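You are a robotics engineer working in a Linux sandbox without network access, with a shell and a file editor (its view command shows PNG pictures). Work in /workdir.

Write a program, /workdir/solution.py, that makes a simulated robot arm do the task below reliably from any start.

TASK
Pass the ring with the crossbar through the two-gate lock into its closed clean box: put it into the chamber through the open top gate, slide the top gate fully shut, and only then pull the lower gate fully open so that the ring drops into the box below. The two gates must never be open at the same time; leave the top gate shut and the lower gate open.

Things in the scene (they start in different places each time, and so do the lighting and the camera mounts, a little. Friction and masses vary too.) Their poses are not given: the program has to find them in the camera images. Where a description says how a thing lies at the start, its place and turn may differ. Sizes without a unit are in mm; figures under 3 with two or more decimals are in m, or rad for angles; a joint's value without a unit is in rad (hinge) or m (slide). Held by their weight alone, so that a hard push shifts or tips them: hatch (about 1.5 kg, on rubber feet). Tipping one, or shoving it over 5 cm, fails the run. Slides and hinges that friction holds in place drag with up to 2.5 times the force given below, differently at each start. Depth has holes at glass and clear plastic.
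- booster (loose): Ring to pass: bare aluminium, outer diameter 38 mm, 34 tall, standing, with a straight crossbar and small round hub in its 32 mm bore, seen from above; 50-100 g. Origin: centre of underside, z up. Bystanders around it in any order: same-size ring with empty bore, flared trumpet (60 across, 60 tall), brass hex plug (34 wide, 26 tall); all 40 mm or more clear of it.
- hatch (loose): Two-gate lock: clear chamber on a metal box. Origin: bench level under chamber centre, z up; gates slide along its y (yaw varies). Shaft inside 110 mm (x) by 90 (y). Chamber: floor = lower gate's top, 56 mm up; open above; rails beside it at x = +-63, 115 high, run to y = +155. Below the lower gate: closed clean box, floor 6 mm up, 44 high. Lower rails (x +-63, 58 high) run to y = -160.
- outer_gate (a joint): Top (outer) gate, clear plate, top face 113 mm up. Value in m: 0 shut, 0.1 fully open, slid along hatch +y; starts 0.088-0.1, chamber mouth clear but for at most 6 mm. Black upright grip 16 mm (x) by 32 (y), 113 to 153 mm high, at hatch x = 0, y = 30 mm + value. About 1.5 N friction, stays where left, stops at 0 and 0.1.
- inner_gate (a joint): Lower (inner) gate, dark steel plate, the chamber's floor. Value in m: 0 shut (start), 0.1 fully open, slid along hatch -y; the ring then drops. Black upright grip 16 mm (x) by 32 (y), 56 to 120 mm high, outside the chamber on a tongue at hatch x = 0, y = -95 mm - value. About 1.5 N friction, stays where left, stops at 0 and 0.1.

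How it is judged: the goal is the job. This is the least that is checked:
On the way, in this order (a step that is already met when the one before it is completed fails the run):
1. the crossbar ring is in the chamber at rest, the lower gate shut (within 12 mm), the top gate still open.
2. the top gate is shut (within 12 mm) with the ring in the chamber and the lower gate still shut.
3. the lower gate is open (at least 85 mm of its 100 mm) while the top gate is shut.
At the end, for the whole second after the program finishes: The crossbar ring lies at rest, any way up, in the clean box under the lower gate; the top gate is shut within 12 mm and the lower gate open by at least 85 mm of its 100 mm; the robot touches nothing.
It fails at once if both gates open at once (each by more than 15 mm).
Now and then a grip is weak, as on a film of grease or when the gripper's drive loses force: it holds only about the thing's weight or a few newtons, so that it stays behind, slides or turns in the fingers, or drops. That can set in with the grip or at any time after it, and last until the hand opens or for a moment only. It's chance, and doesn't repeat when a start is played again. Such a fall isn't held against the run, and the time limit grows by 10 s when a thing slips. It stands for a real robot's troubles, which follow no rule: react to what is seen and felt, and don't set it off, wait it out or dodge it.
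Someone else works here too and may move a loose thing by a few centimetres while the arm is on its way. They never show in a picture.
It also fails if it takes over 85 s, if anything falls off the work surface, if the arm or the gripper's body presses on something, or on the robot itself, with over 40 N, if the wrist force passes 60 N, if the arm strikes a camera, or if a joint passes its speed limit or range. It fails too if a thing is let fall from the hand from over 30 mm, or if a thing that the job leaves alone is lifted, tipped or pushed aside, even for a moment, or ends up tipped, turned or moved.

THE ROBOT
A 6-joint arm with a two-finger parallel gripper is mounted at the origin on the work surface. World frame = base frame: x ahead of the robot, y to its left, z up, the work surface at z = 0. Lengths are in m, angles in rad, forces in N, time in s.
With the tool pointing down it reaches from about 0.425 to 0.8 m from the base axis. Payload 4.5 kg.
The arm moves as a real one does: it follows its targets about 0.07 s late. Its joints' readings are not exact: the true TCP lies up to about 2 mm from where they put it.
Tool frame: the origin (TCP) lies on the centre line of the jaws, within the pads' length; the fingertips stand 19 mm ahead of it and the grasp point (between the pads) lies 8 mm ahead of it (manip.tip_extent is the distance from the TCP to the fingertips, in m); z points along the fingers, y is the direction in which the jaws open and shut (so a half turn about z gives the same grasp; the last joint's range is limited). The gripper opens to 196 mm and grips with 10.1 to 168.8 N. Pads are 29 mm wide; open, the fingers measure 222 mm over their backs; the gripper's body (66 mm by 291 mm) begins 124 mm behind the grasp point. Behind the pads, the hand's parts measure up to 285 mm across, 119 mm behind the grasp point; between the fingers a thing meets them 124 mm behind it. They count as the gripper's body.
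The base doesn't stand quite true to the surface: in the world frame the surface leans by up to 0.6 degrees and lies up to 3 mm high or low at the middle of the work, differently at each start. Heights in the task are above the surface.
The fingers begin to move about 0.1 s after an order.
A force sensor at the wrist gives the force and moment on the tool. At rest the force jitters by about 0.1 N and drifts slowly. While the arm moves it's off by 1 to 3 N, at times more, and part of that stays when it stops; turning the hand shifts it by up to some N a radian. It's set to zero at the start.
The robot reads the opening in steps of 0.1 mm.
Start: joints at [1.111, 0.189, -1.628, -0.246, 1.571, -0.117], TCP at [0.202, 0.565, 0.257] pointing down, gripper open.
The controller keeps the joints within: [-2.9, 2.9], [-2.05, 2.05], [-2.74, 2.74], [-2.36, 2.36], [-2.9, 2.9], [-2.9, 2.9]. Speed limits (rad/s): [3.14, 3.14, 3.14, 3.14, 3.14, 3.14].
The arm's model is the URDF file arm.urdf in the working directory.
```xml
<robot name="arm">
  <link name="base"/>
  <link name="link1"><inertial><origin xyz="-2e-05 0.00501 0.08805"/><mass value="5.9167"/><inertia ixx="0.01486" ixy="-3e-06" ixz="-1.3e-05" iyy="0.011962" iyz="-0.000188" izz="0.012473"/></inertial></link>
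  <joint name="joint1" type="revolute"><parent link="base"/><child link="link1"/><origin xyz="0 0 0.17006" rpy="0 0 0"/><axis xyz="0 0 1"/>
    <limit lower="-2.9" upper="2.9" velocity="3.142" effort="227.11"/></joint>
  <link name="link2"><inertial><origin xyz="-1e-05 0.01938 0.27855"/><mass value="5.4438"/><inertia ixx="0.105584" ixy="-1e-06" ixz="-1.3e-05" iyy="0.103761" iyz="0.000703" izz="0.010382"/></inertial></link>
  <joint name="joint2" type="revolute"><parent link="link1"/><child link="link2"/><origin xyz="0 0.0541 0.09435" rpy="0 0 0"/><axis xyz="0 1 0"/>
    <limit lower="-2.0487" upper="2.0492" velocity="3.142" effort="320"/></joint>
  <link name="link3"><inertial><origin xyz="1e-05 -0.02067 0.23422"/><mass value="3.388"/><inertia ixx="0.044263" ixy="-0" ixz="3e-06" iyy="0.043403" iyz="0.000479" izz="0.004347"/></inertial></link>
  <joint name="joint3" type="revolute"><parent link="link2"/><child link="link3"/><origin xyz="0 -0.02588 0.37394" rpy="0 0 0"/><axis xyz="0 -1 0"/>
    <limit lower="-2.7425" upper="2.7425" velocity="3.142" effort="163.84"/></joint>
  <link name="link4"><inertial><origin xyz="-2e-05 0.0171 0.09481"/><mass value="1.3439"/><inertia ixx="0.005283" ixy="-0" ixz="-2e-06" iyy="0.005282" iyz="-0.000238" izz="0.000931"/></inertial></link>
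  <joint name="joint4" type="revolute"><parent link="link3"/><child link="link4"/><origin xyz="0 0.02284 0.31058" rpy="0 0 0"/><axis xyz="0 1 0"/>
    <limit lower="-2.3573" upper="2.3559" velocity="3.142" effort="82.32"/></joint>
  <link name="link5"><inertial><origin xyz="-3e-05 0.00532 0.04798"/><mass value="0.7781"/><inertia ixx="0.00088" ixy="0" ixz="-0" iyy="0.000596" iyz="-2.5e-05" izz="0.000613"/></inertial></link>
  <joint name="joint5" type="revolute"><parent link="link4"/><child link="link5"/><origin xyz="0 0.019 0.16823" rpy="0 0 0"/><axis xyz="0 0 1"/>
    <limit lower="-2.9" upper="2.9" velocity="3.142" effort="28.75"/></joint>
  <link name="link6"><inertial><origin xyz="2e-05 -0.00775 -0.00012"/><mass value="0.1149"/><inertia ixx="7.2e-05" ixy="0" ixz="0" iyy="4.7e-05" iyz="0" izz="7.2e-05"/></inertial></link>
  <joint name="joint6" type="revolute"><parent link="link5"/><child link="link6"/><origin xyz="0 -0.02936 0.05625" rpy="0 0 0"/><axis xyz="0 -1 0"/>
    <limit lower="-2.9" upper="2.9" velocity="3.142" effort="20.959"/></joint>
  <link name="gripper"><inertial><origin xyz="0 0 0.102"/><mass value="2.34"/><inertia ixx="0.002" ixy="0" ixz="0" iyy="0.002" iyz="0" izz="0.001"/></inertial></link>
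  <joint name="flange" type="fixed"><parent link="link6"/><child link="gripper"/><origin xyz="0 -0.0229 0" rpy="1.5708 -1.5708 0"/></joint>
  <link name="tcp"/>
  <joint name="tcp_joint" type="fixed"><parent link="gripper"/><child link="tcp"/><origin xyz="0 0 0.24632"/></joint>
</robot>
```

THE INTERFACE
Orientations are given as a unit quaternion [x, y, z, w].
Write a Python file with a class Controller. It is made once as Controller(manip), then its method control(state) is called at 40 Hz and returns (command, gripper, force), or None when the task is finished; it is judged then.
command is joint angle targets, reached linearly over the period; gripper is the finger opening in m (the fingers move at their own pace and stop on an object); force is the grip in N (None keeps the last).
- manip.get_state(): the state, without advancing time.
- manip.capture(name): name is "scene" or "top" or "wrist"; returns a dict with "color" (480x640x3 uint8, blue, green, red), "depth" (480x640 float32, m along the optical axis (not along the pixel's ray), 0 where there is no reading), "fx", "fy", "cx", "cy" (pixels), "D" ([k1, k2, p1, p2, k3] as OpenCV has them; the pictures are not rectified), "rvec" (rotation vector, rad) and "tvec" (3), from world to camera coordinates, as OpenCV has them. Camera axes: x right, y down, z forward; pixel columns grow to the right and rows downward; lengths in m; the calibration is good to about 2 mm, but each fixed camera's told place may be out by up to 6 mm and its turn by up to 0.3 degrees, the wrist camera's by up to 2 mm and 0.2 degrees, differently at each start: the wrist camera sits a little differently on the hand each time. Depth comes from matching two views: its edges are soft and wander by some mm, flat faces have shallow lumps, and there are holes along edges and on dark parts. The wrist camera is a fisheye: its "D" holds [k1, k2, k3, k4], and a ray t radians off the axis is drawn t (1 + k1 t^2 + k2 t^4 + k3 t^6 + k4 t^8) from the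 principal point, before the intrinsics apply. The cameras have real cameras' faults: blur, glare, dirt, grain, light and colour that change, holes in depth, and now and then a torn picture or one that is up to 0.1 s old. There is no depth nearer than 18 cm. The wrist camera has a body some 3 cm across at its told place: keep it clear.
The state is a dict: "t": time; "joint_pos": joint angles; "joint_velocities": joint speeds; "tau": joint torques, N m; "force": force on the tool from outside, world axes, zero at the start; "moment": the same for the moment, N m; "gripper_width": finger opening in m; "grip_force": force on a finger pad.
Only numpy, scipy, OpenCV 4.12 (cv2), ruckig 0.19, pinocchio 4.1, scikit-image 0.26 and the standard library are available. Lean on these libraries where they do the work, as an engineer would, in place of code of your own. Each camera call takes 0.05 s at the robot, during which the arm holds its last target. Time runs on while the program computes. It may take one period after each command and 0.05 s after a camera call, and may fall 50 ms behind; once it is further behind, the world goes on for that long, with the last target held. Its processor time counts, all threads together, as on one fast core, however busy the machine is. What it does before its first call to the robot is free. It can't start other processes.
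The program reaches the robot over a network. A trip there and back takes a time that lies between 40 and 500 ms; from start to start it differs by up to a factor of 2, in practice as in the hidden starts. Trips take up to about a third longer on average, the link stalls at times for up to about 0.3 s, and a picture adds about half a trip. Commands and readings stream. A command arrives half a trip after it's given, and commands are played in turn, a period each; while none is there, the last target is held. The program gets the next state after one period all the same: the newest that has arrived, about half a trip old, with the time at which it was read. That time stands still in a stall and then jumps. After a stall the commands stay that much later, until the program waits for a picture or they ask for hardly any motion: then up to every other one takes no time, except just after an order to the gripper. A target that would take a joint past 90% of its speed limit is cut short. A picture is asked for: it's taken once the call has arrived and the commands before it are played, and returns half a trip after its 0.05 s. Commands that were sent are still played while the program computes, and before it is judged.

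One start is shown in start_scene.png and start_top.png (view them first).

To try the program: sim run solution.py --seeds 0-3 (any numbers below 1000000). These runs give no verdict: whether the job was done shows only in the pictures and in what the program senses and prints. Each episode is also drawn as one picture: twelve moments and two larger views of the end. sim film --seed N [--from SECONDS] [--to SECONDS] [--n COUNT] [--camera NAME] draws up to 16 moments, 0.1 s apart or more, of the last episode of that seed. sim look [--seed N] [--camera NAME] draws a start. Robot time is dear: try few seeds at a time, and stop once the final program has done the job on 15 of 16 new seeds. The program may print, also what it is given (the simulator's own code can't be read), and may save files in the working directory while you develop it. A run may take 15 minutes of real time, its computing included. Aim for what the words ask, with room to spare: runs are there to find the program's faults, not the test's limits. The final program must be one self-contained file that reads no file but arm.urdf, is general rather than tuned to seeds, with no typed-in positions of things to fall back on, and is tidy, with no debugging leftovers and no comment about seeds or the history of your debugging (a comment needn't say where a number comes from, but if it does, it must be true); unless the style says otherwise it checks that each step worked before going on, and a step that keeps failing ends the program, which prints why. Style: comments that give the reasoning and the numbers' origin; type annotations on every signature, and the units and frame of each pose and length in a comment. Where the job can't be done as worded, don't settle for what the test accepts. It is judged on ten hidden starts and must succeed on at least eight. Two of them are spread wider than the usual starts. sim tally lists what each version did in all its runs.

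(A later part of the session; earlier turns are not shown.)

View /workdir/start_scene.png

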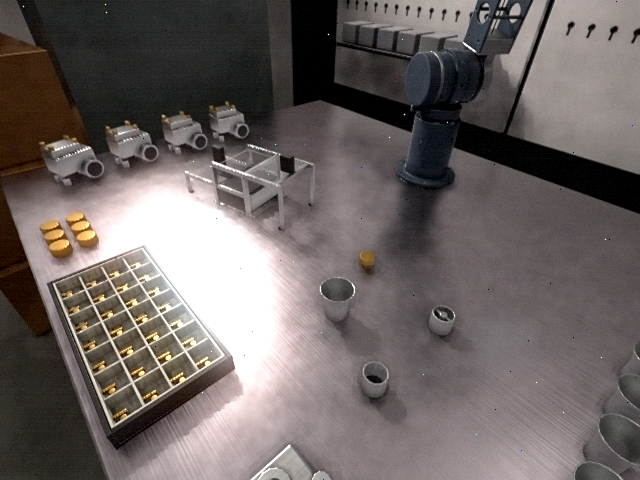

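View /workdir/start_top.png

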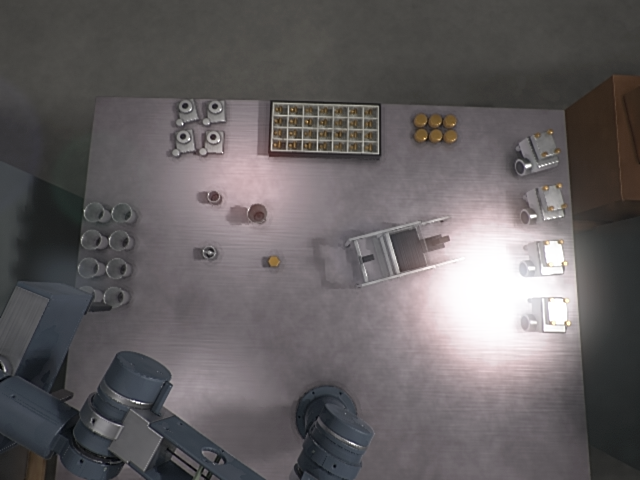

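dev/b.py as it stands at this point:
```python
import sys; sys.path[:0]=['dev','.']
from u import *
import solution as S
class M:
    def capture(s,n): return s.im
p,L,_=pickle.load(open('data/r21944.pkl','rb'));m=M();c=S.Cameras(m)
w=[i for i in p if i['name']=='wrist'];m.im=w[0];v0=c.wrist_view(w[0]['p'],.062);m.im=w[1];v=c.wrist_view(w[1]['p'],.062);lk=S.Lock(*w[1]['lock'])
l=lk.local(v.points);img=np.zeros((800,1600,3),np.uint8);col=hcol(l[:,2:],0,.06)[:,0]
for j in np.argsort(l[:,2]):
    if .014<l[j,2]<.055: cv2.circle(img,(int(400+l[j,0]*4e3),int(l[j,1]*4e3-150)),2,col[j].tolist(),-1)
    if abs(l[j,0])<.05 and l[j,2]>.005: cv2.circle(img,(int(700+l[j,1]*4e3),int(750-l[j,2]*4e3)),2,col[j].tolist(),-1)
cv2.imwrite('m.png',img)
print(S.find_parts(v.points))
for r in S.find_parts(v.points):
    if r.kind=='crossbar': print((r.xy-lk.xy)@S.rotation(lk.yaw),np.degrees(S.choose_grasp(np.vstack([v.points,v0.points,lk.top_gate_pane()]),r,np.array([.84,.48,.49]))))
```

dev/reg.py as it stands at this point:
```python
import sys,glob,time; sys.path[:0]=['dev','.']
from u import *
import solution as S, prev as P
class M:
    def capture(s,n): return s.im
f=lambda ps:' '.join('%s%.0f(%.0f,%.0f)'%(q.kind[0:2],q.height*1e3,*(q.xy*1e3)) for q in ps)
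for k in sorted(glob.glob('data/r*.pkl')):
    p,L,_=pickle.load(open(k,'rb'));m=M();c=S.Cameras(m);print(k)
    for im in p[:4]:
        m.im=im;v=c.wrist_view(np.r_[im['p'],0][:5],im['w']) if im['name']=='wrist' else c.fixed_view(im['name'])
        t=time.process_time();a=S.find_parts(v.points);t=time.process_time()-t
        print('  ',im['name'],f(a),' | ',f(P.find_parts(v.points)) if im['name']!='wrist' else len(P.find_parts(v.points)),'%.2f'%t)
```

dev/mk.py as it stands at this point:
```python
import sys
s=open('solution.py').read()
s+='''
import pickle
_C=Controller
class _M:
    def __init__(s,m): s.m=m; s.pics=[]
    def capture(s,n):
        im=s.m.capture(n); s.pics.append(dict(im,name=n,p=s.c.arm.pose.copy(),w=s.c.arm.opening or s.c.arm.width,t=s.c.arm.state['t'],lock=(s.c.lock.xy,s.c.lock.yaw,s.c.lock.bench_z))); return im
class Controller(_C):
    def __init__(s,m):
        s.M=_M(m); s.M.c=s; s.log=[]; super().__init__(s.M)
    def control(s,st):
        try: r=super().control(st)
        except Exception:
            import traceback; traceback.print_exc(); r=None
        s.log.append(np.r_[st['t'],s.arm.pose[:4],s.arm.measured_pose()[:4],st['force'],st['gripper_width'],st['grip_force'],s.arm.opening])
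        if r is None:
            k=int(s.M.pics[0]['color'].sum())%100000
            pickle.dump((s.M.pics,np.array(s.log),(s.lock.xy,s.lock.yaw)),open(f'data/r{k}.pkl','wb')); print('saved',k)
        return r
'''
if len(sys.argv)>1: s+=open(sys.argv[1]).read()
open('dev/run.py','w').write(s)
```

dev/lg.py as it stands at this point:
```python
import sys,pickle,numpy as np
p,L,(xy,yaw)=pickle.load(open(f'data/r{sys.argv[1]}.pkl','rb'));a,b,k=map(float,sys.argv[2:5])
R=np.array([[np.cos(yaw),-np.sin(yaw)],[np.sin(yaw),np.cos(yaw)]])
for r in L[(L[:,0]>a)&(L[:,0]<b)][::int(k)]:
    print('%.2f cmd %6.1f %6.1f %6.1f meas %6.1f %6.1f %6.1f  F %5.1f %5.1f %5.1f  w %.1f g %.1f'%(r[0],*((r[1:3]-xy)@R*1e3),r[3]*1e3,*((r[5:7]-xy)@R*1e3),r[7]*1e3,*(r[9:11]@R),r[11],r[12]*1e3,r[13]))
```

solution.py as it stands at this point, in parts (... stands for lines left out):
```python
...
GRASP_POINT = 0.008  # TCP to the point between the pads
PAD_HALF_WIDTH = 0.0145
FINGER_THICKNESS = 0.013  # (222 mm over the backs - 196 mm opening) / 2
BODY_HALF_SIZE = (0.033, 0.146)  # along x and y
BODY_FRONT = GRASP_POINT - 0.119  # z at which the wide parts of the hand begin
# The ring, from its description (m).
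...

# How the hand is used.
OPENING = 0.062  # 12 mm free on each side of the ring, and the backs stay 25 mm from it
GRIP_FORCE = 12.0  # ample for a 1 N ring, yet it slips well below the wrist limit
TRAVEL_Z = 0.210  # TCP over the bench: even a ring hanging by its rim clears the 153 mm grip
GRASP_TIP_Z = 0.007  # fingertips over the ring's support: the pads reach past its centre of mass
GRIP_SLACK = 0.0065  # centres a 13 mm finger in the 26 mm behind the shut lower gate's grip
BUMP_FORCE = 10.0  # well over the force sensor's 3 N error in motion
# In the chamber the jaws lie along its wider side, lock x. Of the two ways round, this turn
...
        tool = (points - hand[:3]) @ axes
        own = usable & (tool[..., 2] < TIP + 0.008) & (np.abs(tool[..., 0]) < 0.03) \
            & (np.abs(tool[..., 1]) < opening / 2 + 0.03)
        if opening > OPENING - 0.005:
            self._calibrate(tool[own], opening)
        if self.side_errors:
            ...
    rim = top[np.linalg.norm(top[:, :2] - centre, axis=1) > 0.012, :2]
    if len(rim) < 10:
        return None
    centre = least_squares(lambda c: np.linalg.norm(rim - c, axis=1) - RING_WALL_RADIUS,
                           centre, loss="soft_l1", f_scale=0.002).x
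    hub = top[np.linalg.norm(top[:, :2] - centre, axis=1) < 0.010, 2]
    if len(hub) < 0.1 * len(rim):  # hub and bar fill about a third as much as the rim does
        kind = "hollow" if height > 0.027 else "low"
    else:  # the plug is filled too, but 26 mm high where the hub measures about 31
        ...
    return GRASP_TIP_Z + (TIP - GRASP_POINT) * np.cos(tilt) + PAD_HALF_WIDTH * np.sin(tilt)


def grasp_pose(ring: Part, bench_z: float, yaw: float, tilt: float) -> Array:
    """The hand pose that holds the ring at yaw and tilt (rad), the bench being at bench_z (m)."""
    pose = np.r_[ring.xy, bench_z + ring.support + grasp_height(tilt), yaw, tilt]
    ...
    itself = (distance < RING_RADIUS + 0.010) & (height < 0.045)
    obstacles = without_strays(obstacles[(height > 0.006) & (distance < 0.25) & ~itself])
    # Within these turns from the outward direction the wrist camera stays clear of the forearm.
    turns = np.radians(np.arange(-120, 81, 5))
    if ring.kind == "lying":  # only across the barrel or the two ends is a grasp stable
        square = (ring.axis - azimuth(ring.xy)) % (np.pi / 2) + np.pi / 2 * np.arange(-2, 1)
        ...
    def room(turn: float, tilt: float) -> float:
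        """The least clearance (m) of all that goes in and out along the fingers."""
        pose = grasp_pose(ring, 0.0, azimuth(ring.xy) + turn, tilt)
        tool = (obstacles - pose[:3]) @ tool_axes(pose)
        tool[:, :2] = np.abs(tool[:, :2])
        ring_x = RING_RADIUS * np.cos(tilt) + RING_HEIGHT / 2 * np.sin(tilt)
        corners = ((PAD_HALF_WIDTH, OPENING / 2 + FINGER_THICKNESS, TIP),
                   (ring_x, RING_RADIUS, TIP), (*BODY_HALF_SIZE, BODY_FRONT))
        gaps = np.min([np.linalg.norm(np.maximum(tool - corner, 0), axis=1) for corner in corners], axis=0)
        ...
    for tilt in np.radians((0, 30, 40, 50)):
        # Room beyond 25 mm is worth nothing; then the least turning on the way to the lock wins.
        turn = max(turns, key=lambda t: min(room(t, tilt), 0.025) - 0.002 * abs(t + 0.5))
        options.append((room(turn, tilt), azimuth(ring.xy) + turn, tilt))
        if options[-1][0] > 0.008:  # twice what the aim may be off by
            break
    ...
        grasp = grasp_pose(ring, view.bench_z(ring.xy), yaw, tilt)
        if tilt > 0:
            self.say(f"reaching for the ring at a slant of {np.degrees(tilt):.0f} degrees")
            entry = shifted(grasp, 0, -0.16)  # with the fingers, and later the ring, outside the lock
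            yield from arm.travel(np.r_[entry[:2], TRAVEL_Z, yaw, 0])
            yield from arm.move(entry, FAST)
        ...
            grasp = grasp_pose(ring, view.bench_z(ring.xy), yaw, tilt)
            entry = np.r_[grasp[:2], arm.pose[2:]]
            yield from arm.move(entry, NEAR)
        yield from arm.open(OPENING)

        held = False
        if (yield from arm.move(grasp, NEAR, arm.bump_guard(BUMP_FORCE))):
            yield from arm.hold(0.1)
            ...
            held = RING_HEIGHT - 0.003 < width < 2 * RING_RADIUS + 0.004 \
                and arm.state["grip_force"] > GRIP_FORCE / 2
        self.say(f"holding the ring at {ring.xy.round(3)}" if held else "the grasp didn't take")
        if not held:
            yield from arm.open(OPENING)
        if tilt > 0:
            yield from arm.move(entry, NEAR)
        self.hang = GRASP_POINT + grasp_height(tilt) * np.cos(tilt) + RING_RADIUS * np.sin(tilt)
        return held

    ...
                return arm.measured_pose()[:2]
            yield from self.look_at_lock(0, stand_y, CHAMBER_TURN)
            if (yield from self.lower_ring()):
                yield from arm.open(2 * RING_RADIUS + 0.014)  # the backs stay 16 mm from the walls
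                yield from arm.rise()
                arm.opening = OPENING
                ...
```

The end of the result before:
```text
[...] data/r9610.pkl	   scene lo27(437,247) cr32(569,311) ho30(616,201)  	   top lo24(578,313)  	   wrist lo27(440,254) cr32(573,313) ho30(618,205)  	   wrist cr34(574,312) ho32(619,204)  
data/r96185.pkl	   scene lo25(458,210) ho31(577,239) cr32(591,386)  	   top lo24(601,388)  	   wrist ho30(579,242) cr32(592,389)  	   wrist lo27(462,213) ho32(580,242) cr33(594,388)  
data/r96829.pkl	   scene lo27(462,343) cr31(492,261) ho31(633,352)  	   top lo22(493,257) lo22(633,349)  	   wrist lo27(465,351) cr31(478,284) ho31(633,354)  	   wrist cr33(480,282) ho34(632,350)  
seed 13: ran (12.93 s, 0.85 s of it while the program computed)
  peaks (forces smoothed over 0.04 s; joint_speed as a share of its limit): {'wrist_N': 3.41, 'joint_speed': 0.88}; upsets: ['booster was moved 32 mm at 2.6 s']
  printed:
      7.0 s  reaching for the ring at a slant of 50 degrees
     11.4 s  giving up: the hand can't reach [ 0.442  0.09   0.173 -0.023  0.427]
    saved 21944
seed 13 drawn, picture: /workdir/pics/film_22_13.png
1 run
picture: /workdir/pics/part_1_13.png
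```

```bash
cd /workdir; cp solution.py /tmp/keep.py; sed -i 's/^        options.append((room(turn, tilt)/        print(np.degrees(tilt),[round(room(t,tilt)*1e3) for t in turns])\n&/; s/^    hub = top\[/    print("res",height,np.median(np.abs(np.linalg.norm(rim-centre,axis=1)-RING_WALL_RADIUS)))\n&/' solution.py; python3 dev/b.py; python3 dev/reg.py | grep -B1 -A0 'wrist.*ho35' ; python3 dev/reg.py | awk '/^res/ && $2>0.029{printf "%.0f:%.1f ",$2*1000,$3*1000}'; cp /tmp/keep.py solution.py
```

```text
res 0.032272945612803965 0.0007994429658604307
res 0.027192227997206293 0.001803646902880162
[Part(xy=array([0.57074214, 0.08716132]), support=0.0, height=np.float64(0.032272945612803965), kind='crossbar', axis=0.0), Part(xy=array([0.5992995 , 0.17374878]), support=0.0, height=np.float64(0.027192227997206293), kind='low', axis=0.0)]
res 0.032272945612803965 0.0007994429658604307
res 0.027192227997206293 0.001803646902880162
0.0 [0, 0, 0, 0, 0, 0, 0, 0, 0, 0, 0, 0, 0, 0, 0, 0, 0, 0, 0, 0, 0, 0, 0, 0, 0, 0, 0, 0, 0, 0, 0, 0, 0, 0, 0, 0, 0, 0, 0, 0, 0]
29.999999999999996 [0, 0, 0, 0, 0, 0, 0, 0, 0, 0, 0, 0, 0, 0, 0, 0, 0, 0, 0, 0, 0, 0, 0, 0, 0, 0, 0, 0, 0, 0, 0, 0, 0, 0, 0, 0, 0, 0, 0, 0, 0]
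40.0 [3, 2, 0, 0, 0, 0, 0, 0, 0, 0, 0, 0, 0, 0, 0, 0, 0, 0, 0, 0, 0, 0, 0, 0, 0, 0, 0, 0, 0, 0, 0, 0, 0, 0, 0, 0, 0, 0, 0, 0, 0]
50.0 [5, 2, 0, 0, 0, 0, 0, 0, 0, 0, 0, 0, 0, 0, 0, 0, 0, 0, 0, 0, 0, 3, 7, 3, 0, 0, 0, 0, 0, 0, 0, 0, 0, 0, 0, 0, 0, 0, 0, 0, 0]
[-0.01799166  0.11782716] [-1.31711747 50.        ]
res 0.034905236275915665 0.0026256244090872207
   wrist ho32(458,292) cr32(546,236) lo27(612,207) ho35(779,173)  |  4 0.02
32:1.3 29:1.3 31:0.9 30:1.0 34:0.9 32:0.9 30:1.2 30:1.3 30:2.8 32:1.0 32:0.8 32:1.2 30:1.0 31:0.7 30:1.0 33:0.9 34:0.9 32:1.0 30:1.0 30:3.2 32:1.1 30:1.1 33:0.8 32:0.9 31:1.0 33:1.5 32:1.0 31:0.9 33:0.9 33:1.0 29:0.9 32:1.2 30:1.1 31:0.9 33:0.9 34:0.8 32:1.2 31:1.1 32:0.9 32:1.0 34:0.8 34:0.8 30:0.9 31:1.2 32:0.8 32:0.9 35:2.6 34:0.8 29:1.1 32:1.4 32:0.8 31:1.0 34:0.9 32:1.0 30:1.1 32:0.9 31:1.1 34:0.9 33:0.7 30:1.0 31:1.5 33:1.0 32:1.1 34:0.7 34:0.8 30:1.4 32:1.1 29:0.7 32:0.8 32:0.8 32:1.1 30:1.2 32:0.8 30:1.0 34:0.9 32:1.1 31:1.1 32:1.3 30:0.8 32:0.8 32:1.0 33:1.0 31:1.3 31:0.9 31:0.9 31:0.8 33:0.9 34:0.7
```

```bash
cd /workdir; python3 - <<'E'
s=open('solution.py').read()
def r(a,b,n=1):
    global s
    assert s.count(a)==n,(a,s.count(a))
    s=s.replace(a,b)
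r("GRIP_FORCE = 12.0","NARROW_OPENING = 0.052  # 7 mm free on each side: for inside the chamber and between the legs\nGRIP_FORCE = 12.0")
r("GRIP_SLACK = 0.0065","SLANT_RUN = 0.160  # a slanted grasp starts this far back along the fingers, outside the lock\nGRIP_SLACK = 0.0065")
r("BODY_HALF_SIZE =","WRIST_Z = -0.269  # where the last two joint axes meet, from the URDF\nBODY_HALF_SIZE =")
r("shifted(grasp, 0, -0.16)  # with the fingers, and later the ring, outside the lock","shifted(grasp, 0, -SLANT_RUN)")
r("arm.open(2 * RING_RADIUS + 0.014)  # the backs stay 16 mm from the walls","arm.open(NARROW_OPENING)")
r("np.arange(-120, 81, 5)","np.arange(-130, 81, 5)")
r("""        tool = (obstacles - pose[:3])""","""        wrist = [np.linalg.norm(shifted(pose, 0, WRIST_Z - run)[:2]) for run in (0, SLANT_RUN)]
        if tilt > 0 and not 0.40 < min(wrist) < max(wrist) < 0.83:  # out of the arm's reach
            return 0.0
        tool = (obstacles - pose[:3])""")
r("(PAD_HALF_WIDTH, OPENING / 2 + FINGER_THICKNESS, TIP)","(PAD_HALF_WIDTH, grasp_opening(tilt) / 2 + FINGER_THICKNESS, TIP)")
r("def grasp_pose(",'''def grasp_opening(tilt: float) -> float:
    """The opening (m) to come in with at tilt (rad): a slant is only used where room is short."""
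    return NARROW_OPENING if tilt > 0 else OPENING


def grasp_pose(''')
r("""        yield from arm.open(OPENING)

        held""","""        yield from arm.open(grasp_opening(tilt))

        held""")
r("""        if not held:
            yield from arm.open(OPENING)
        if tilt > 0:
            yield from arm.move(entry, NEAR)
""","""        if not held:
            yield from arm.open(grasp_opening(tilt))
        if tilt > 0:
            yield from arm.move(entry, NEAR)
""")
r("""    centre = least_squares(lambda c: np.linalg.norm(rim - c, axis=1) - RING_WALL_RADIUS,
                           centre, loss="soft_l1", f_scale=0.002).x
""","""    circle = least_squares(lambda c: np.linalg.norm(rim - c, axis=1) - RING_WALL_RADIUS,
                           centre, loss="soft_l1", f_scale=0.002)
    centre = circle.x
""")
r("""    if len(hub) < 0.1 * len(rim):""","""    if np.median(np.abs(circle.fun)) > 0.002:  # a ring's rim fits to about 1 mm
        kind = "other"
    elif len(hub) < 0.1 * len(rim):""")
r('"low"','"other"',3)
r("        if opening > OPENING - 0.005:","        if opening >= NARROW_OPENING:")
open('solution.py','w').write(s)
E
python3 dev/b.py; python3 dev/mk.py; sim run dev/run.py --seeds 13; sim film --seed 13 --from 8 --to 26 --n 16
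```

```text
[Part(xy=array([0.57074214, 0.08716132]), support=0.0, height=np.float64(0.032272945612803965), kind='crossbar', axis=0.0), Part(xy=array([0.5992995 , 0.17374878]), support=0.0, height=np.float64(0.027192227997206293), kind='other', axis=0.0)]
[-0.01799166  0.11782716] [-111.31711747   50.        ]
seed 13: ran (42.49 s, 1.02 s of it while the program computed)
  peaks (forces smoothed over 0.04 s; joint_speed as a share of its limit): {'wrist_N': 10.18, 'joint_speed': 0.53}; upsets: ['booster was moved 32 mm at 2.7 s']
  printed:
      7.1 s  reaching for the ring at a slant of 50 degrees
     13.9 s  holding the ring at [0.571 0.087]
     24.0 s  the ring is in the chamber
     24.9 s  top gate 89 mm open, lower gate -1 mm open
     30.2 s  top gate: end stop felt
     31.8 s  top gate -1 mm open, lower gate 1 mm open
     33.2 s  top gate -1 mm open, lower gate -1 mm open
     38.9 s  lower gate: end stop felt
     40.8 s  top gate -1 mm open, lower gate 99 mm open
     40.8 s  done: top gate shut, lower gate open
    saved 21944
seed 13 drawn, picture: /workdir/pics/film_23_13.png
1 run
picture: /workdir/pics/part_2_13.png
```

View /workdir/pics/part_2_13.png

```bash
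cd /workdir; python3 dev/lg.py 21944 11.5 21.5 10; cat solution.py
```

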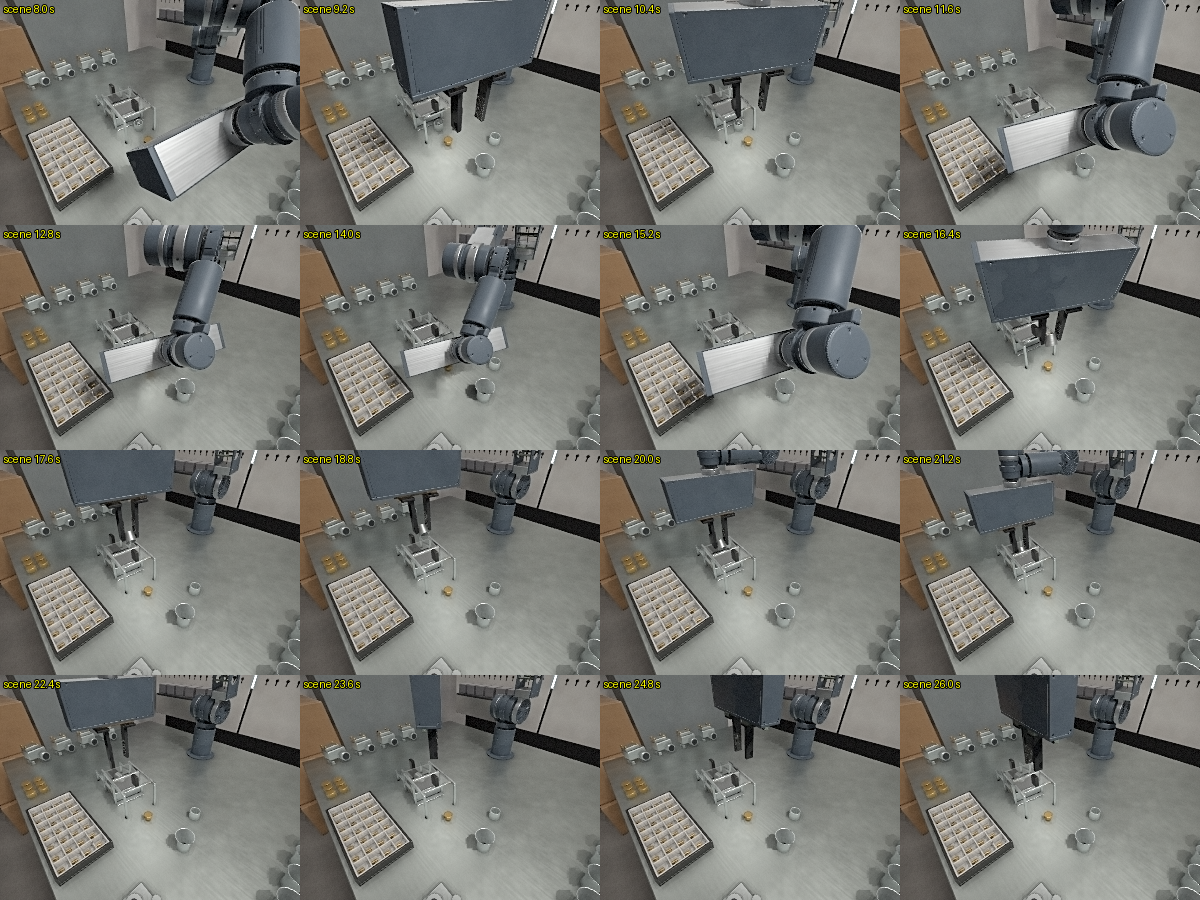

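```text
11.51 cmd    8.0  230.7  133.7 meas    7.7  230.8  134.7  F   2.5   2.4  -1.7  w 62.0 g 0.0
11.78 cmd    8.0  230.7  133.7 meas    8.1  230.8  133.6  F   2.9   1.6  -0.4  w 58.4 g 0.0
12.02 cmd    5.0  217.8  122.6 meas    7.9  230.7  133.6  F   2.9   1.2  -0.8  w 52.0 g 0.0
12.27 cmd   -2.2  186.4   95.6 meas    6.4  226.8  129.0  F   2.6   2.3   0.7  w 52.0 g 0.0
12.53 cmd   -9.3  155.0   68.5 meas   -0.3  196.3  103.2  F   3.8   0.9   0.4  w 52.0 g 0.0
12.78 cmd  -16.5  123.6   41.5 meas   -7.5  164.8   76.1  F   3.1   3.0  -1.0  w 52.0 g 0.0
13.03 cmd  -19.4  111.2   30.8 meas  -14.7  133.4   49.1  F   2.4  -0.3   0.4  w 52.0 g 0.0
13.28 cmd  -19.4  111.2   30.8 meas  -20.0  111.6   30.4  F   2.6   0.4  -1.6  w 52.0 g 0.0
13.51 cmd  -19.4  111.2   30.8 meas  -19.2  111.6   31.0  F   3.8   0.8   0.5  w 38.3 g 1.1
13.78 cmd  -19.4  111.2   30.8 meas  -19.2  111.3   31.0  F   3.1   1.9   0.7  w 37.7 g 12.0
14.03 cmd  -18.3  115.8   34.8 meas  -19.2  111.2   31.0  F   3.1   1.8   0.9  w 37.7 g 12.0
14.28 cmd  -11.4  146.0   60.8 meas  -18.7  112.9   33.5  F   2.3  -0.9  -3.4  w 37.7 g 12.0
14.52 cmd   -4.2  177.4   87.8 meas  -11.8  140.2   57.5  F   3.9   2.0  -1.6  w 37.7 g 12.0
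14.78 cmd    3.0  208.8  114.9 meas   -4.3  172.8   85.5  F   3.0   2.0  -1.9  w 37.7 g 12.0
15.03 cmd    7.9  230.5  133.6 meas    3.1  204.2  112.6  F   4.0   1.4  -1.8  w 37.7 g 12.0
15.28 cmd    8.0  230.7  135.4 meas    8.6  229.2  134.0  F   3.6   3.2   0.1  w 37.7 g 12.0
15.53 cmd    8.0  230.7  146.6 meas    7.3  230.4  133.5  F   2.4   1.7  -3.1  w 37.7 g 12.0
15.78 cmd    8.0  230.7  164.0 meas    7.5  230.9  143.6  F   4.1   1.5  -1.2  w 37.7 g 12.0
16.02 cmd    8.0  230.7  181.5 meas    7.8  230.8  161.5  F   3.2   2.3   1.1  w 37.7 g 12.0
16.27 cmd    8.0  230.7  198.7 meas    7.7  230.7  178.9  F   2.7  -0.2  -1.9  w 37.7 g 12.0
16.52 cmd    8.0  230.7  208.9 meas    7.7  230.6  196.3  F   1.2   1.3  -0.5  w 37.7 g 12.0
16.77 cmd    7.9  230.1  210.0 meas    7.8  230.4  207.9  F   3.0  -0.8   0.4  w 37.7 g 12.0
17.02 cmd    5.7  194.8  210.0 meas    7.7  230.4  209.7  F   3.1   1.5  -1.0  w 37.7 g 12.0
17.27 cmd   -0.1  104.8  210.0 meas    6.0  204.5  209.7  F   2.5   4.5  -0.3  w 37.7 g 12.0
17.52 cmd   -4.3   37.5  210.0 meas    0.8  117.3  209.9  F   1.0  -1.6  -0.9  w 37.7 g 12.0
17.77 cmd   -5.0   26.9  210.0 meas   -4.0   42.8  210.0  F   4.0  -3.0  -0.6  w 37.7 g 12.0
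18.02 cmd   -5.0   26.9  210.0 meas   -5.1   26.9  210.0  F   2.3   0.8  -0.4  w 37.7 g 12.0
18.67 cmd   -3.3   11.3  210.4 meas   -5.0   26.9  210.0  F   2.6   0.2  -0.3  w 37.7 g 12.0
18.92 cmd   -1.5   -4.5  210.8 meas   -3.3   13.8  210.5  F   2.6   0.2  -1.8  w 37.7 g 12.0
19.17 cmd   -1.5   -4.5  198.5 meas   -1.5   -4.8  210.7  F   2.2   0.1  -0.6  w 37.7 g 12.0
19.42 cmd   -1.5   -4.5  168.5 meas   -1.0   -4.9  203.4  F   3.0   1.8   0.6  w 37.7 g 12.0
19.65 cmd   -1.5   -4.5  138.5 meas   -1.6   -4.9  174.9  F   2.4  -0.5  -0.1  w 37.7 g 12.0
19.92 cmd   -1.5   -4.5  111.7 meas   -1.6   -4.9  142.9  F   1.3   0.4  -0.1  w 37.7 g 12.0
20.17 cmd   -1.5   -4.5  109.8 meas   -1.9   -4.9  114.3  F   0.9  -0.8  -1.2  w 37.7 g 12.0
20.42 cmd   -1.5   -4.5  109.3 meas   -1.5   -4.8  110.1  F   2.9   0.5  -0.6  w 37.7 g 12.0
20.67 cmd   -1.5   -4.5  100.8 meas   -1.3   -4.7  109.8  F   2.9   0.4  -0.3  w 37.7 g 12.0
20.91 cmd   -1.5   -4.5   96.6 meas   -1.5   -4.5  101.8  F   2.8   0.5  -0.5  w 37.7 g 12.0
21.17 cmd   -1.5   -4.5   96.6 meas   -1.6   -4.5   96.5  F   2.4   0.5   0.3  w 37.7 g 12.0
21.42 cmd   -1.5   -4.5   96.7 meas   -1.5   -4.5   96.5  F   2.8   0.4   0.3  w 50.8 g 0.0
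"""Pass the crossbar ring through the two-gate lock.

The fixed cameras only say roughly where things are. Every contact is aimed from a wrist
picture taken just before it, and checked afterwards by feel and by another picture.

Lengths are in m, angles in rad, forces in N, times in s. The frames are:
  world  the robot's base frame.
  level  world x and y, with z measured from the bench as one picture shows it.
  lock   origin on the bench under the chamber's centre, z up, gates sliding along y.
  tool   origin at the TCP, z along the fingers, jaws along y, wrist camera on the +x side.
A hand pose is [x, y, z, yaw, tilt] in the world frame: the TCP, the heading of tool x, and
how far the fingers are swung from straight down towards that heading. The jaws stay level.
"""
from __future__ import annotations

from collections.abc import Callable, Generator
from dataclasses import dataclass
from typing import Any

import cv2
import numpy as np
import pinocchio as pin
import ruckig
from scipy.optimize import least_squares
from scipy.spatial import KDTree

Array = np.ndarray
Steps = Generator[None, None, Any]  # yields once per control period

PERIOD = 0.025
TRIES = 4  # per step; about as many as the time limit has room for

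# The hand, from its description (m, tool frame).
TIP = 0.019  # TCP to fingertips
GRASP_POINT = 0.008  # TCP to the point between the pads
PAD_HALF_WIDTH = 0.0145
FINGER_THICKNESS = 0.013  # (222 mm over the backs - 196 mm opening) / 2
WRIST_Z = -0.269  # where the last two joint axes meet, from the URDF
BODY_HALF_SIZE = (0.033, 0.146)  # along x and y
BODY_FRONT = GRASP_POINT - 0.119  # z at which the wide parts of the hand begin
# The ring, from its description (m).
RING_RADIUS = 0.019
RING_WALL_RADIUS = 0.0175  # middle of the wall, between 38 mm outside and the 32 mm bore
RING_HEIGHT = 0.034
# The lock (m, lock frame), from its description unless marked as measured.
RAIL_X = 0.063
UPPER_RAIL_Z, LOWER_RAIL_Z = 0.115, 0.058
UPPER_RAIL_Y = (-0.053, 0.155)  # the first end was measured in wrist pictures
LOWER_RAIL_END = -0.160
FLOOR_Z = 0.056
TOP_GATE_Z = 0.113
GRIP_LENGTH = 0.032  # along y
GATE_TRAVEL = 0.100
MAX_GATE_DRAG = 2.5 * 1.5  # N

# How the hand is used.
OPENING = 0.062  # 12 mm free on each side of the ring, and the backs stay 25 mm from it
NARROW_OPENING = 0.052  # 7 mm free on each side: for inside the chamber and between the legs
GRIP_FORCE = 12.0  # ample for a 1 N ring, yet it slips well below the wrist limit
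TRAVEL_Z = 0.210  # TCP over the bench: even a ring hanging by its rim clears the 153 mm grip
GRASP_TIP_Z = 0.007  # fingertips over the ring's support: the pads reach past its centre of mass
SLANT_RUN = 0.160  # a slanted grasp starts this far back along the fingers, outside the lock
GRIP_SLACK = 0.0065  # centres a 13 mm finger in the 26 mm behind the shut lower gate's grip
BUMP_FORCE = 10.0  # well over the force sensor's 3 N error in motion
# In the chamber the jaws lie along its wider side, lock x. Of the two ways round, this turn
# (rad, tool x from lock x) keeps the wrist camera away from the forearm.
CHAMBER_TURN = -np.pi / 2
VIEW_X = -0.075  # lock x of the TCP that puts the wrist camera over the lock's centre line
FAST, NEAR, SLOW = 0.40, 0.12, 0.035  # m/s: in free space, next to things, into a contact


class StepFailed(Exception):
    """A step can't be completed; the message says why."""


@dataclass(frozen=True)
class Gate:
    """One gate and what has to be done with it (m, lock frame)."""

    name: str
    shut_y: float  # centre of its grip when shut
    opens: float  # direction along y in which it opens
    grip_top: float
    view_y: float  # from above here its whole travel and the other grip are in the picture
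    goal: float  # wanted opening

    def grip_y(self, opening: float) -> float:
        """Centre of the grip (m, lock y) at the given opening (m)."""
        return self.shut_y + self.opens * opening


TOP_GATE = Gate("top gate", 0.030, 1.0, 0.153, 0.060, 0.0)
LOWER_GATE = Gate("lower gate", -0.095, -1.0, 0.120, -0.085, GATE_TRAVEL)


def rotation(yaw: float) -> Array:
    """The 2 x 2 matrix of a turn by yaw (rad) about the vertical."""
    return np.array([[np.cos(yaw), -np.sin(yaw)], [np.sin(yaw), np.cos(yaw)]])


def wrap(angle: float) -> float:
    """The same angle (rad) within +-pi."""
    return (angle + np.pi) % (2 * np.pi) - np.pi


def azimuth(xy: Array) -> float:
    """Direction (rad) of a world point (m) from the robot's base."""
    return float(np.arctan2(xy[1], xy[0]))


@dataclass(frozen=True)
class Lock:
    """Where the lock stands."""

    xy: Array  # m, world: its origin
    yaw: float  # rad, world: direction of its x axis
    bench_z: float = 0.0  # m, world: the bench under it

    def local(self, points: Array) -> Array:
        """Level-frame points (m, N x 3) in the lock frame."""
        return np.c_[(points[:, :2] - self.xy) @ rotation(self.yaw), points[:, 2]]

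    def world_xy(self, x: float, y: float) -> Array:
        """A lock-frame place (m) in the world frame."""
        return self.xy + rotation(self.yaw) @ (x, y)

    def hand_pose(self, x: float, y: float, z: float, turn: float = 0.0, tilt: float = 0.0) -> Array:
        """World hand pose with the TCP at a lock-frame point (m), heading turn (rad) from lock x."""
        heading = azimuth(self.xy)
        return np.r_[self.world_xy(x, y), self.bench_z + z, heading + wrap(self.yaw + turn - heading), tilt]

    def overhangs(self, xy: Array) -> bool:
        """Whether a world place (m) is under the open top gate, or near enough to be hidden by it."""
        x, y = (xy - self.xy) @ rotation(self.yaw)
        return abs(x) < RAIL_X + 0.04 and 0.04 < y < UPPER_RAIL_Y[1] + 0.04

    def top_gate_pane(self) -> Array:
        """Level-frame points (m) on the middle of the open top gate, which depth doesn't show."""
        return np.array([np.r_[self.world_xy(x, y), TOP_GATE_Z]
                         for x in np.arange(-0.05, 0.05, 0.003) for y in np.arange(0.05, 0.125, 0.003)])


@dataclass(frozen=True)
class Part:
    """Something about as big as the ring."""

    xy: Array  # m, world: its centre
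    support: float  # m over the bench: what it rests on
    height: float  # m over its support
    kind: str  # "crossbar", "hollow", "lying" or "other"
    axis: float  # rad, world: direction of its axis if it is lying


# --------------------------------------------------------------------------- perception


class View:
    """One picture's depth as level-frame points (m)."""

    def __init__(self, points: Array, centre: Array, radius: float) -> None:
        """Level world points (m, N x 3) on the bench within radius (m) of centre (m, world xy).

        Each camera sees the bench tilted and shifted by some mm, so heights are taken from
        a plane fitted in the same picture.
        """
        self.points = points[np.linalg.norm(points[:, :2] - centre, axis=1) < radius]
        low = self.points[np.abs(self.points[:, 2]) < 0.03][::5]
        if len(low) < 200:
            raise StepFailed("the camera shows no bench")
        basis = np.c_[low[:, :2], np.ones(len(low))]
        self.plane = np.array([0.0, 0.0, np.median(low[:, 2])])
        for band in (0.012, 0.006, 0.004):  # closes in on the bench, past low clutter
            on = np.abs(basis @ self.plane - low[:, 2]) < band
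            self.plane = np.linalg.lstsq(basis[on], low[on, 2], rcond=None)[0]
        self.points[:, 2] -= self.bench_z(self.points[:, :2])

    def bench_z(self, xy: Array) -> Any:
        """World height (m) of the bench at one or several world places (m)."""
        return xy @ self.plane[:2] + self.plane[2]


class Cameras:
    """Turns pictures into world points."""

    def __init__(self, manip: Any) -> None:
        self.manip = manip
        self.rays: dict[str, Array] = {}
        self.places: dict[str, Array] = {}  # m, world: where each camera last was
        self.side_errors: list[float] = []  # m, tool y: the wrist camera's error, per picture

    def capture(self, name: str) -> tuple[Array, Array]:
        """World points (m, rows x columns x 3) and the mask of those that are usable."""
        picture = self.manip.capture(name)
        if name not in self.rays:
            self.rays[name] = self._rays(picture)
        rays, depth = self.rays[name], picture["depth"]
        turn = cv2.Rodrigues(np.asarray(picture["rvec"], float))[0]
        self.places[name] = -np.ravel(picture["tvec"]) @ turn
        points = (rays * depth[..., None]) @ turn + self.places[name]
        # Beyond about 60 degrees off the axis the fisheye's depth is too coarse to use.
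        return points, (depth > 0) & (np.hypot(rays[..., 0], rays[..., 1]) < 1.75)

    def fixed_view(self, name: str) -> View:
        """What a fixed camera sees of the bench, out to a lock's length past the arm's reach."""
        points, usable = self.capture(name)
        return View(points[usable], np.zeros(2), 1.0)

    def wrist_view(self, hand: Array, opening: float) -> View:
        """What the wrist camera sees from a world hand pose, the jaws' opening (m) given."""
        points, usable = self.capture("wrist")
        axes = tool_axes(hand)
        tool = (points - hand[:3]) @ axes
        own = usable & (tool[..., 2] < TIP + 0.008) & (np.abs(tool[..., 0]) < 0.03) \
            & (np.abs(tool[..., 1]) < opening / 2 + 0.03)
        if opening >= NARROW_OPENING:
            self._calibrate(tool[own], opening)
        if self.side_errors:
            points = points - np.median(self.side_errors) * axes[:, 1]
        # Soft depth edges smear the fingers towards the bench, so drop a border too.
        usable &= cv2.dilate(own.astype(np.uint8), np.ones((7, 7), np.uint8)) == 0
        camera = self.places["wrist"]
        ahead = camera - axes[:, 2] * camera[2] / axes[2, 2]  # where it faces the bench
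        return View(points[usable], ahead[:2], 0.28)

    def _calibrate(self, fingers: Array, opening: float) -> None:
        """Note the camera's sideways error from the fingers' points (m, tool frame).

        The open fingers are symmetric about the TCP. An error left in would make them tilt
        the lock as they close on a grip.
        """
        edge = fingers[(fingers[:, 0] > 0.010) & (np.abs(fingers[:, 2]) < 0.03), 1]
        if min(np.sum(edge < 0), np.sum(edge > 0)) < 20:
            return
        left, right = np.percentile(edge[edge < 0], 3), np.percentile(edge[edge > 0], 97)
        if abs(right - left - opening - 2 * FINGER_THICKNESS) < 0.004:
            self.side_errors.append((left + right) / 2)

    @staticmethod
    def _rays(picture: dict[str, Any]) -> Array:
        """Each pixel's ray in the camera frame, scaled to a depth of 1."""
        matrix = np.array([[picture["fx"], 0, picture["cx"]],
                           [0, picture["fy"], picture["cy"]], [0, 0, 1]])
        distortion = np.asarray(picture["D"], float)
        rows, columns = picture["depth"].shape
        pixels = np.dstack(np.meshgrid(np.arange(columns), np.arange(rows))).astype(float)
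        undistort = cv2.fisheye.undistortPoints if distortion.size == 4 else cv2.undistortPoints
        flat = undistort(pixels.reshape(-1, 1, 2), matrix, distortion)
        return np.dstack([flat.reshape(rows, columns, 2), np.ones((rows, columns))])


def tool_axes(pose: Array) -> Array:
< truncated lines 291-702 >
...      lock = match_lock(points, np.array([0.4, 0.0]), 0.6, np.radians(np.arange(-180, 180, 5)))
            leads = self.ring_leads(views)
            if lock is not None and leads:
                self.lock = lock
                return leads
        raise StepFailed("the fixed cameras don't show both the lock and a ring")

    @staticmethod
    def ring_leads(views: list[View]) -> list[Array]:
        """Places (m, world xy) of ring-sized things within reach, the likeliest first."""
        parts = [part for view in views for part in find_parts(view.points)]
        parts.sort(key=lambda part: (part.kind not in ("crossbar", "lying"),
                                     abs(part.height - RING_HEIGHT)))
        return [part.xy for part in parts]

    def look(self) -> Steps:
        """A wrist View, taken once the arm's lag (0.07 s) and a picture's age (0.1 s) are past."""
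        yield from self.arm.hold(0.25)
        opening = self.arm.opening if self.arm.opening > 0 else self.arm.width
        return self.cameras.wrist_view(self.arm.pose, opening)

    def look_at_lock(self, x: float, y: float, turn: float, gates: tuple[Gate, ...] = ()) -> Steps:
        """Measure the lock with the TCP above (x, y) (m, lock frame), at a turn (rad) to it.

        Returns the View and the centres (m, lock xy) of the given gates' grips.
        """
        for attempt in range(TRIES):
            # Glare and depth holes shift with the viewpoint, so a retry stands a bit off.
            aside = 0.015 * attempt * (-1) ** attempt
            yield from self.arm.travel(self.lock.hand_pose(x, y + aside, TRAVEL_Z + 0.01 * attempt, turn))
            view = yield from self.look()
            lock = fit_lock(view, self.lock)
            if lock is None:
                continue
            self.lock = lock
            grips = {gate: find_grip(view, lock, gate) for gate in gates}
            if all(grip is not None for grip in grips.values()):
                return view, grips
        raise StepFailed("the wrist camera can't make out the lock and its grips")

    def pick_out_ring(self, view: View, near: Array, within: float) -> Part | None:
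        """The ring to pass, if the view shows it within (m) of near (m, world xy)."""
        parts = find_parts(view.points)
        if self.dropped:
            parts += parts_on_top_gate(view, self.lock)
        else:
            hollow = [part.xy for part in parts if part.kind == "hollow"]
            if hollow:
                self.empty_ring = min(hollow, key=lambda xy: np.linalg.norm(xy - near))

        def could_be_it(part: Part) -> bool:
            """After a fall the ring may be on its side, or upside down and look hollow."""
            if part.kind == "hollow":
                return self.dropped and self.empty_ring is not None \
                    and np.linalg.norm(part.xy - self.empty_ring) > 0.045
            return part.kind == "crossbar" or part.kind == "lying" and self.dropped

        return min((part for part in parts
                    if could_be_it(part) and np.linalg.norm(part.xy - near) < within),
                   key=lambda part: (part.kind == "hollow", np.linalg.norm(part.xy - near)),
                   default=None)

    def find_ring(self, leads: list[Array]) -> Steps:
        """Look at each lead (m, world xy) in turn; returns the View and the ring."""
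        peeked = False
        for _ in range(3):
            for _ in range(TRIES):
                if not leads:
                    break
                lead, yaw = leads[0], azimuth(leads[0])
                # Standing 80 mm back puts the camera above the lead, the fingers out of the way.
                yield from self.arm.travel(np.r_[lead - rotation(yaw) @ (0.08, 0), TRAVEL_Z, yaw, 0])
                view = yield from self.look()
                ring = self.pick_out_ring(view, lead, 0.22)
                if ring is not None and np.linalg.norm(ring.xy - lead) < 0.07:
                    return view, ring
                if ring is None and self.lock.overhangs(lead) and not peeked:
                    peeked, below = True, (yield from self.look_under_gate())
                    ring = self.pick_out_ring(below, lead, 0.15)
                    if ring is not None and self.lock.overhangs(ring.xy):
                        below.points = np.vstack([below.points, view.points])
                        return below, ring
                leads = [xy for xy in leads if np.linalg.norm(xy - lead) > 0.05]
                if ring is not None:  # too oblique to show what is around it: go nearer
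                    leads.insert(0, ring.xy)
            leads = self.ring_leads([self.cameras.fixed_view(name) for name in ("scene", "top")])
            if not peeked:
                leads.insert(1, self.lock.world_xy(0, GATE_TRAVEL))
        raise StepFailed("the crossbar ring isn't to be seen anywhere")

    def look_under_gate(self) -> Steps:
        """A View in between the legs of the upper rails, as there is no depth through the gate."""
        yield from self.arm.travel(self.lock.hand_pose(0, 0.24, TRAVEL_Z, CHAMBER_TURN))
        # The camera looks in at 45 degrees, with the fingertips 30 mm above the trumpet.
        yield from self.arm.move(self.lock.hand_pose(0, 0.32, 0.115, CHAMBER_TURN, np.radians(40)), FAST)
        return (yield from self.look())

    # The ring.

    def load_chamber(self, leads: list[Array]) -> Steps:
        """Bring the ring, sought first at the leads (m, world xy), into the chamber."""
        for _ in range(TRIES + 1):  # one more, as a slip extends the time limit
            view, ring = yield from self.find_ring(leads)
            leads = [ring.xy]
            if not (yield from self.grasp_ring(view, ring)):
                continue
            lost_at = yield from self.carry_ring()
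            if lost_at is not None:
                self.say("the ring slipped out of the hand")
                yield from self.arm.open(OPENING)
                leads = [lost_at]
            self.dropped = True
            if lost_at is None or np.linalg.norm(lost_at - self.lock.xy) < 0.2:
                view, _ = yield from self.look_at_lock(VIEW_X, TOP_GATE.view_y, 0.0)
                if chamber_holds_ring(view, self.lock):
                    self.say("the ring is in the chamber")
                    return
                if lost_at is None:
                    leads = [self.lock.xy]
        raise StepFailed("the ring couldn't be brought into the chamber")

    def grasp_ring(self, view: View, ring: Part) -> Steps:
        """Take hold of the ring seen in the view; False, with the hand open, if that failed."""
        arm = self.arm
        obstacles = np.vstack([view.points, self.lock.top_gate_pane()])
        yaw, tilt = choose_grasp(obstacles, ring, self.cameras.places["scene"])
        grasp = grasp_pose(ring, view.bench_z(ring.xy), yaw, tilt)
        if tilt > 0:
            self.say(f"reaching for the ring at a slant of {np.degrees(tilt):.0f} degrees")
            entry = shifted(grasp, 0, -SLANT_RUN)
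            yield from arm.travel(np.r_[entry[:2], TRAVEL_Z, yaw, 0])
            yield from arm.move(entry, FAST)
        else:
            view = yield from self.look_closely(view, grasp)
            ring = self.pick_out_ring(view, ring.xy, 0.008)
            if ring is None:
                self.say("the ring isn't where it was")
                return False
            grasp = grasp_pose(ring, view.bench_z(ring.xy), yaw, tilt)
            entry = np.r_[grasp[:2], arm.pose[2:]]
            yield from arm.move(entry, NEAR)
        yield from arm.open(grasp_opening(tilt))

        held = False
        if (yield from arm.move(grasp, NEAR, arm.bump_guard(BUMP_FORCE))):
            yield from arm.hold(0.1)
            width = yield from arm.close()
            held = RING_HEIGHT - 0.003 < width < 2 * RING_RADIUS + 0.004 \
                and arm.state["grip_force"] > GRIP_FORCE / 2
        self.say(f"holding the ring at {ring.xy.round(3)}" if held else "the grasp didn't take")
        if not held:
            yield from arm.open(grasp_opening(tilt))
        if tilt > 0:
            yield from arm.move(entry, NEAR)
        self.hang = GRASP_POINT + grasp_height(tilt) * np.cos(tilt) + RING_RADIUS * np.sin(tilt)
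        return held

    def look_closely(self, view: View, grasp: Array) -> Steps:
        """A last View before an upright grasp (world hand pose), in case the ring has been moved.

        It is taken 35 mm back, so that the fingers don't hide the ring, and from as low as
        the things in the earlier view allow.
        """
        stand = shifted(grasp, -0.035, 0)
        x, y = np.abs((view.points[:, :2] - (stand + grasp)[:2] / 2) @ rotation(grasp[3])).T
        under_fingers = view.points[(x < 0.045) & (y < 0.057), 2]  # their sweep, plus 13 mm
        yield from self.arm.travel(np.r_[stand[:2], TRAVEL_Z, stand[3:]])
        yield from self.arm.move_z(view.bench_z(grasp[:2]) + np.sort(under_fingers)[-5] + TIP + 0.02, FAST)
        return (yield from self.look())

    def ring_lost(self) -> bool:
        """Whether the fingers have closed further than the ring allows, any way up."""
        return self.arm.width < RING_HEIGHT - 0.004

    def carry_ring(self) -> Steps:
        """Set the held ring down in the chamber; returns where it was lost (m, world xy), if so."""
        arm = self.arm
        stand_y = 0.04  # m, lock frame: from here the held ring hides little of the lock
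        stand = self.lock.hand_pose(0, stand_y, TRAVEL_Z, CHAMBER_TURN)
        for _ in range(TRIES):
            yield from arm.rise(self.ring_lost)
            if not self.ring_lost():
                yield from arm.move(stand, FAST, self.ring_lost)
            if self.ring_lost():
                return arm.measured_pose()[:2]
            yield from self.look_at_lock(0, stand_y, CHAMBER_TURN)
            if (yield from self.lower_ring()):
                yield from arm.open(NARROW_OPENING)
                yield from arm.rise()
                arm.opening = OPENING
                return None
            if self.ring_lost():
                yield from arm.rise()
                return arm.pose[:2]
            self.say("the ring met something above the chamber's floor")
        raise StepFailed("the way into the chamber stays blocked")

    def lower_ring(self) -> Steps:
        """Lower the held ring to the chamber's floor; False if it was lost or blocked."""
        arm = self.arm
        # The top gate may cover 6 mm of the mouth, whose middle is then at y = -3 mm.
        yield from arm.move(self.lock.hand_pose(0, -0.003, TRAVEL_Z, CHAMBER_TURN), FAST, self.ring_lost)
        bumped = arm.bump_guard(BUMP_FORCE)
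        floor = self.lock.bench_z + FLOOR_Z
        # Had the ring fallen in, the closed fingers would be driven onto it before the delayed
        # readings told. So stop with the fingertips where its top would be, and check there.
        check_z = floor + RING_HEIGHT + TIP
        yield from arm.move_z(check_z, NEAR, lambda: self.ring_lost() or bumped())
        yield from arm.settle()
        if self.ring_lost() or arm.pose[2] > check_z + 0.005:
            return False
        # Aim 1 mm above the floor. A ring that has slid in the fingers touches early, which is felt.
        touched = arm.bump_guard(4.0)
        yield from arm.move_z(floor + self.hang + 0.001, SLOW, lambda: self.ring_lost() or touched())
        yield from arm.hold(0.1)
        return not self.ring_lost()

    # The gates.

    def work_gate(self, gate: Gate) -> Steps:
        """Bring a gate to its goal, and only ever move it with the other one seen shut."""
        other = LOWER_GATE if gate is TOP_GATE else TOP_GATE
        felt_stop = False
        for attempt in range(TRIES + 1):
            _, grips = yield from self.look_at_lock(VIEW_X, gate.view_y, 0.0, (TOP_GATE, LOWER_GATE))
            openings = {g: g.opens * (grip[1] - g.shut_y) for g, grip in grips.items()}
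            self.say(", ".join(f"{g.name} {value * 1000:.0f} mm open" for g, value in openings.items()))
            if openings[other] > 0.008:
                raise StepFailed(f"the {other.name} isn't shut, so the {gate.name} is left alone")
            # Pictures are good to about 3 mm; an end stop that was felt counts for more.
            if abs(openings[gate] - gate.goal) < (0.006 if felt_stop else 0.002):
                return
            if attempt < TRIES:
                felt_stop = yield from self.slide_gate(gate, grips[gate])
        raise StepFailed(f"the {gate.name} doesn't reach its end stop")

    def slide_gate(self, gate: Gate, grip: Array) -> Steps:
        """Slide a gate by its grip, seen at grip (m, lock xy); True if its end stop was felt.

        The fingers straddle the grip along the slide and one of them drives it. Clamping it
        would tie the lock to the stiff arm: a path error under 1 mm then takes the weight off
        its feet, and the lock slides instead of the gate.
        """
        arm, lock = self.arm, self.lock
        end = gate.grip_y(gate.goal)
        ahead = gate.opens if gate.goal > 0 else -gate.opens

        def pose_at(y: float) -> Array:
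            """World hand pose with the TCP at lock y (m) and the pads 22 mm down the grip.

            The path sinks by 3%, more than the bench leans, so that the pad's friction
            presses the lock onto its feet rather than lifting it.
            """
            return lock.hand_pose(grip[0], y, gate.grip_top - 0.022 + TIP - 0.03 * abs(y - grip[1]))

        def drive(to: float, speed: float, limit: float) -> Steps:
            """Drive the grip to lock y = to (m) at speed (m/s); False if it took over limit (N)."""
            return (yield from arm.move(pose_at(to + ahead * GRIP_SLACK), speed, lambda: arm.push > limit))

        arm.opening = GRIP_LENGTH + 2 * GRIP_SLACK
        yield from arm.travel(lock.hand_pose(grip[0], grip[1], TRAVEL_Z))
        yield from arm.open(arm.opening)
        felt_stop = False
        if (yield from arm.move(pose_at(grip[1]), NEAR, arm.bump_guard(BUMP_FORCE))):
            # The lock was measured to slide at 5 to 7 N, not far above the gate's drag. So stop
            # short, then feel for the end so slowly that the readings' delay costs under 2 mm.
            if (yield from drive(end - ahead * 0.003, 0.06, 2 * MAX_GATE_DRAG)):
                yield from arm.settle()
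                drag = arm.push if 1.0 < arm.push < MAX_GATE_DRAG else MAX_GATE_DRAG
                felt_stop = not (yield from drive(end + ahead * 0.009, 0.004, drag + 1.0))
            # Come off the grip before rising, so as not to lift the lock by friction.
            yield from arm.move(arm.pose - np.r_[rotation(lock.yaw) @ (0, ahead * GRIP_SLACK), 0, 0, 0], NEAR)
        self.say(f"{gate.name}: " + ("end stop felt" if felt_stop else "no end stop felt"))
        yield from arm.rise()
        arm.opening = OPENING
        return felt_stop
```

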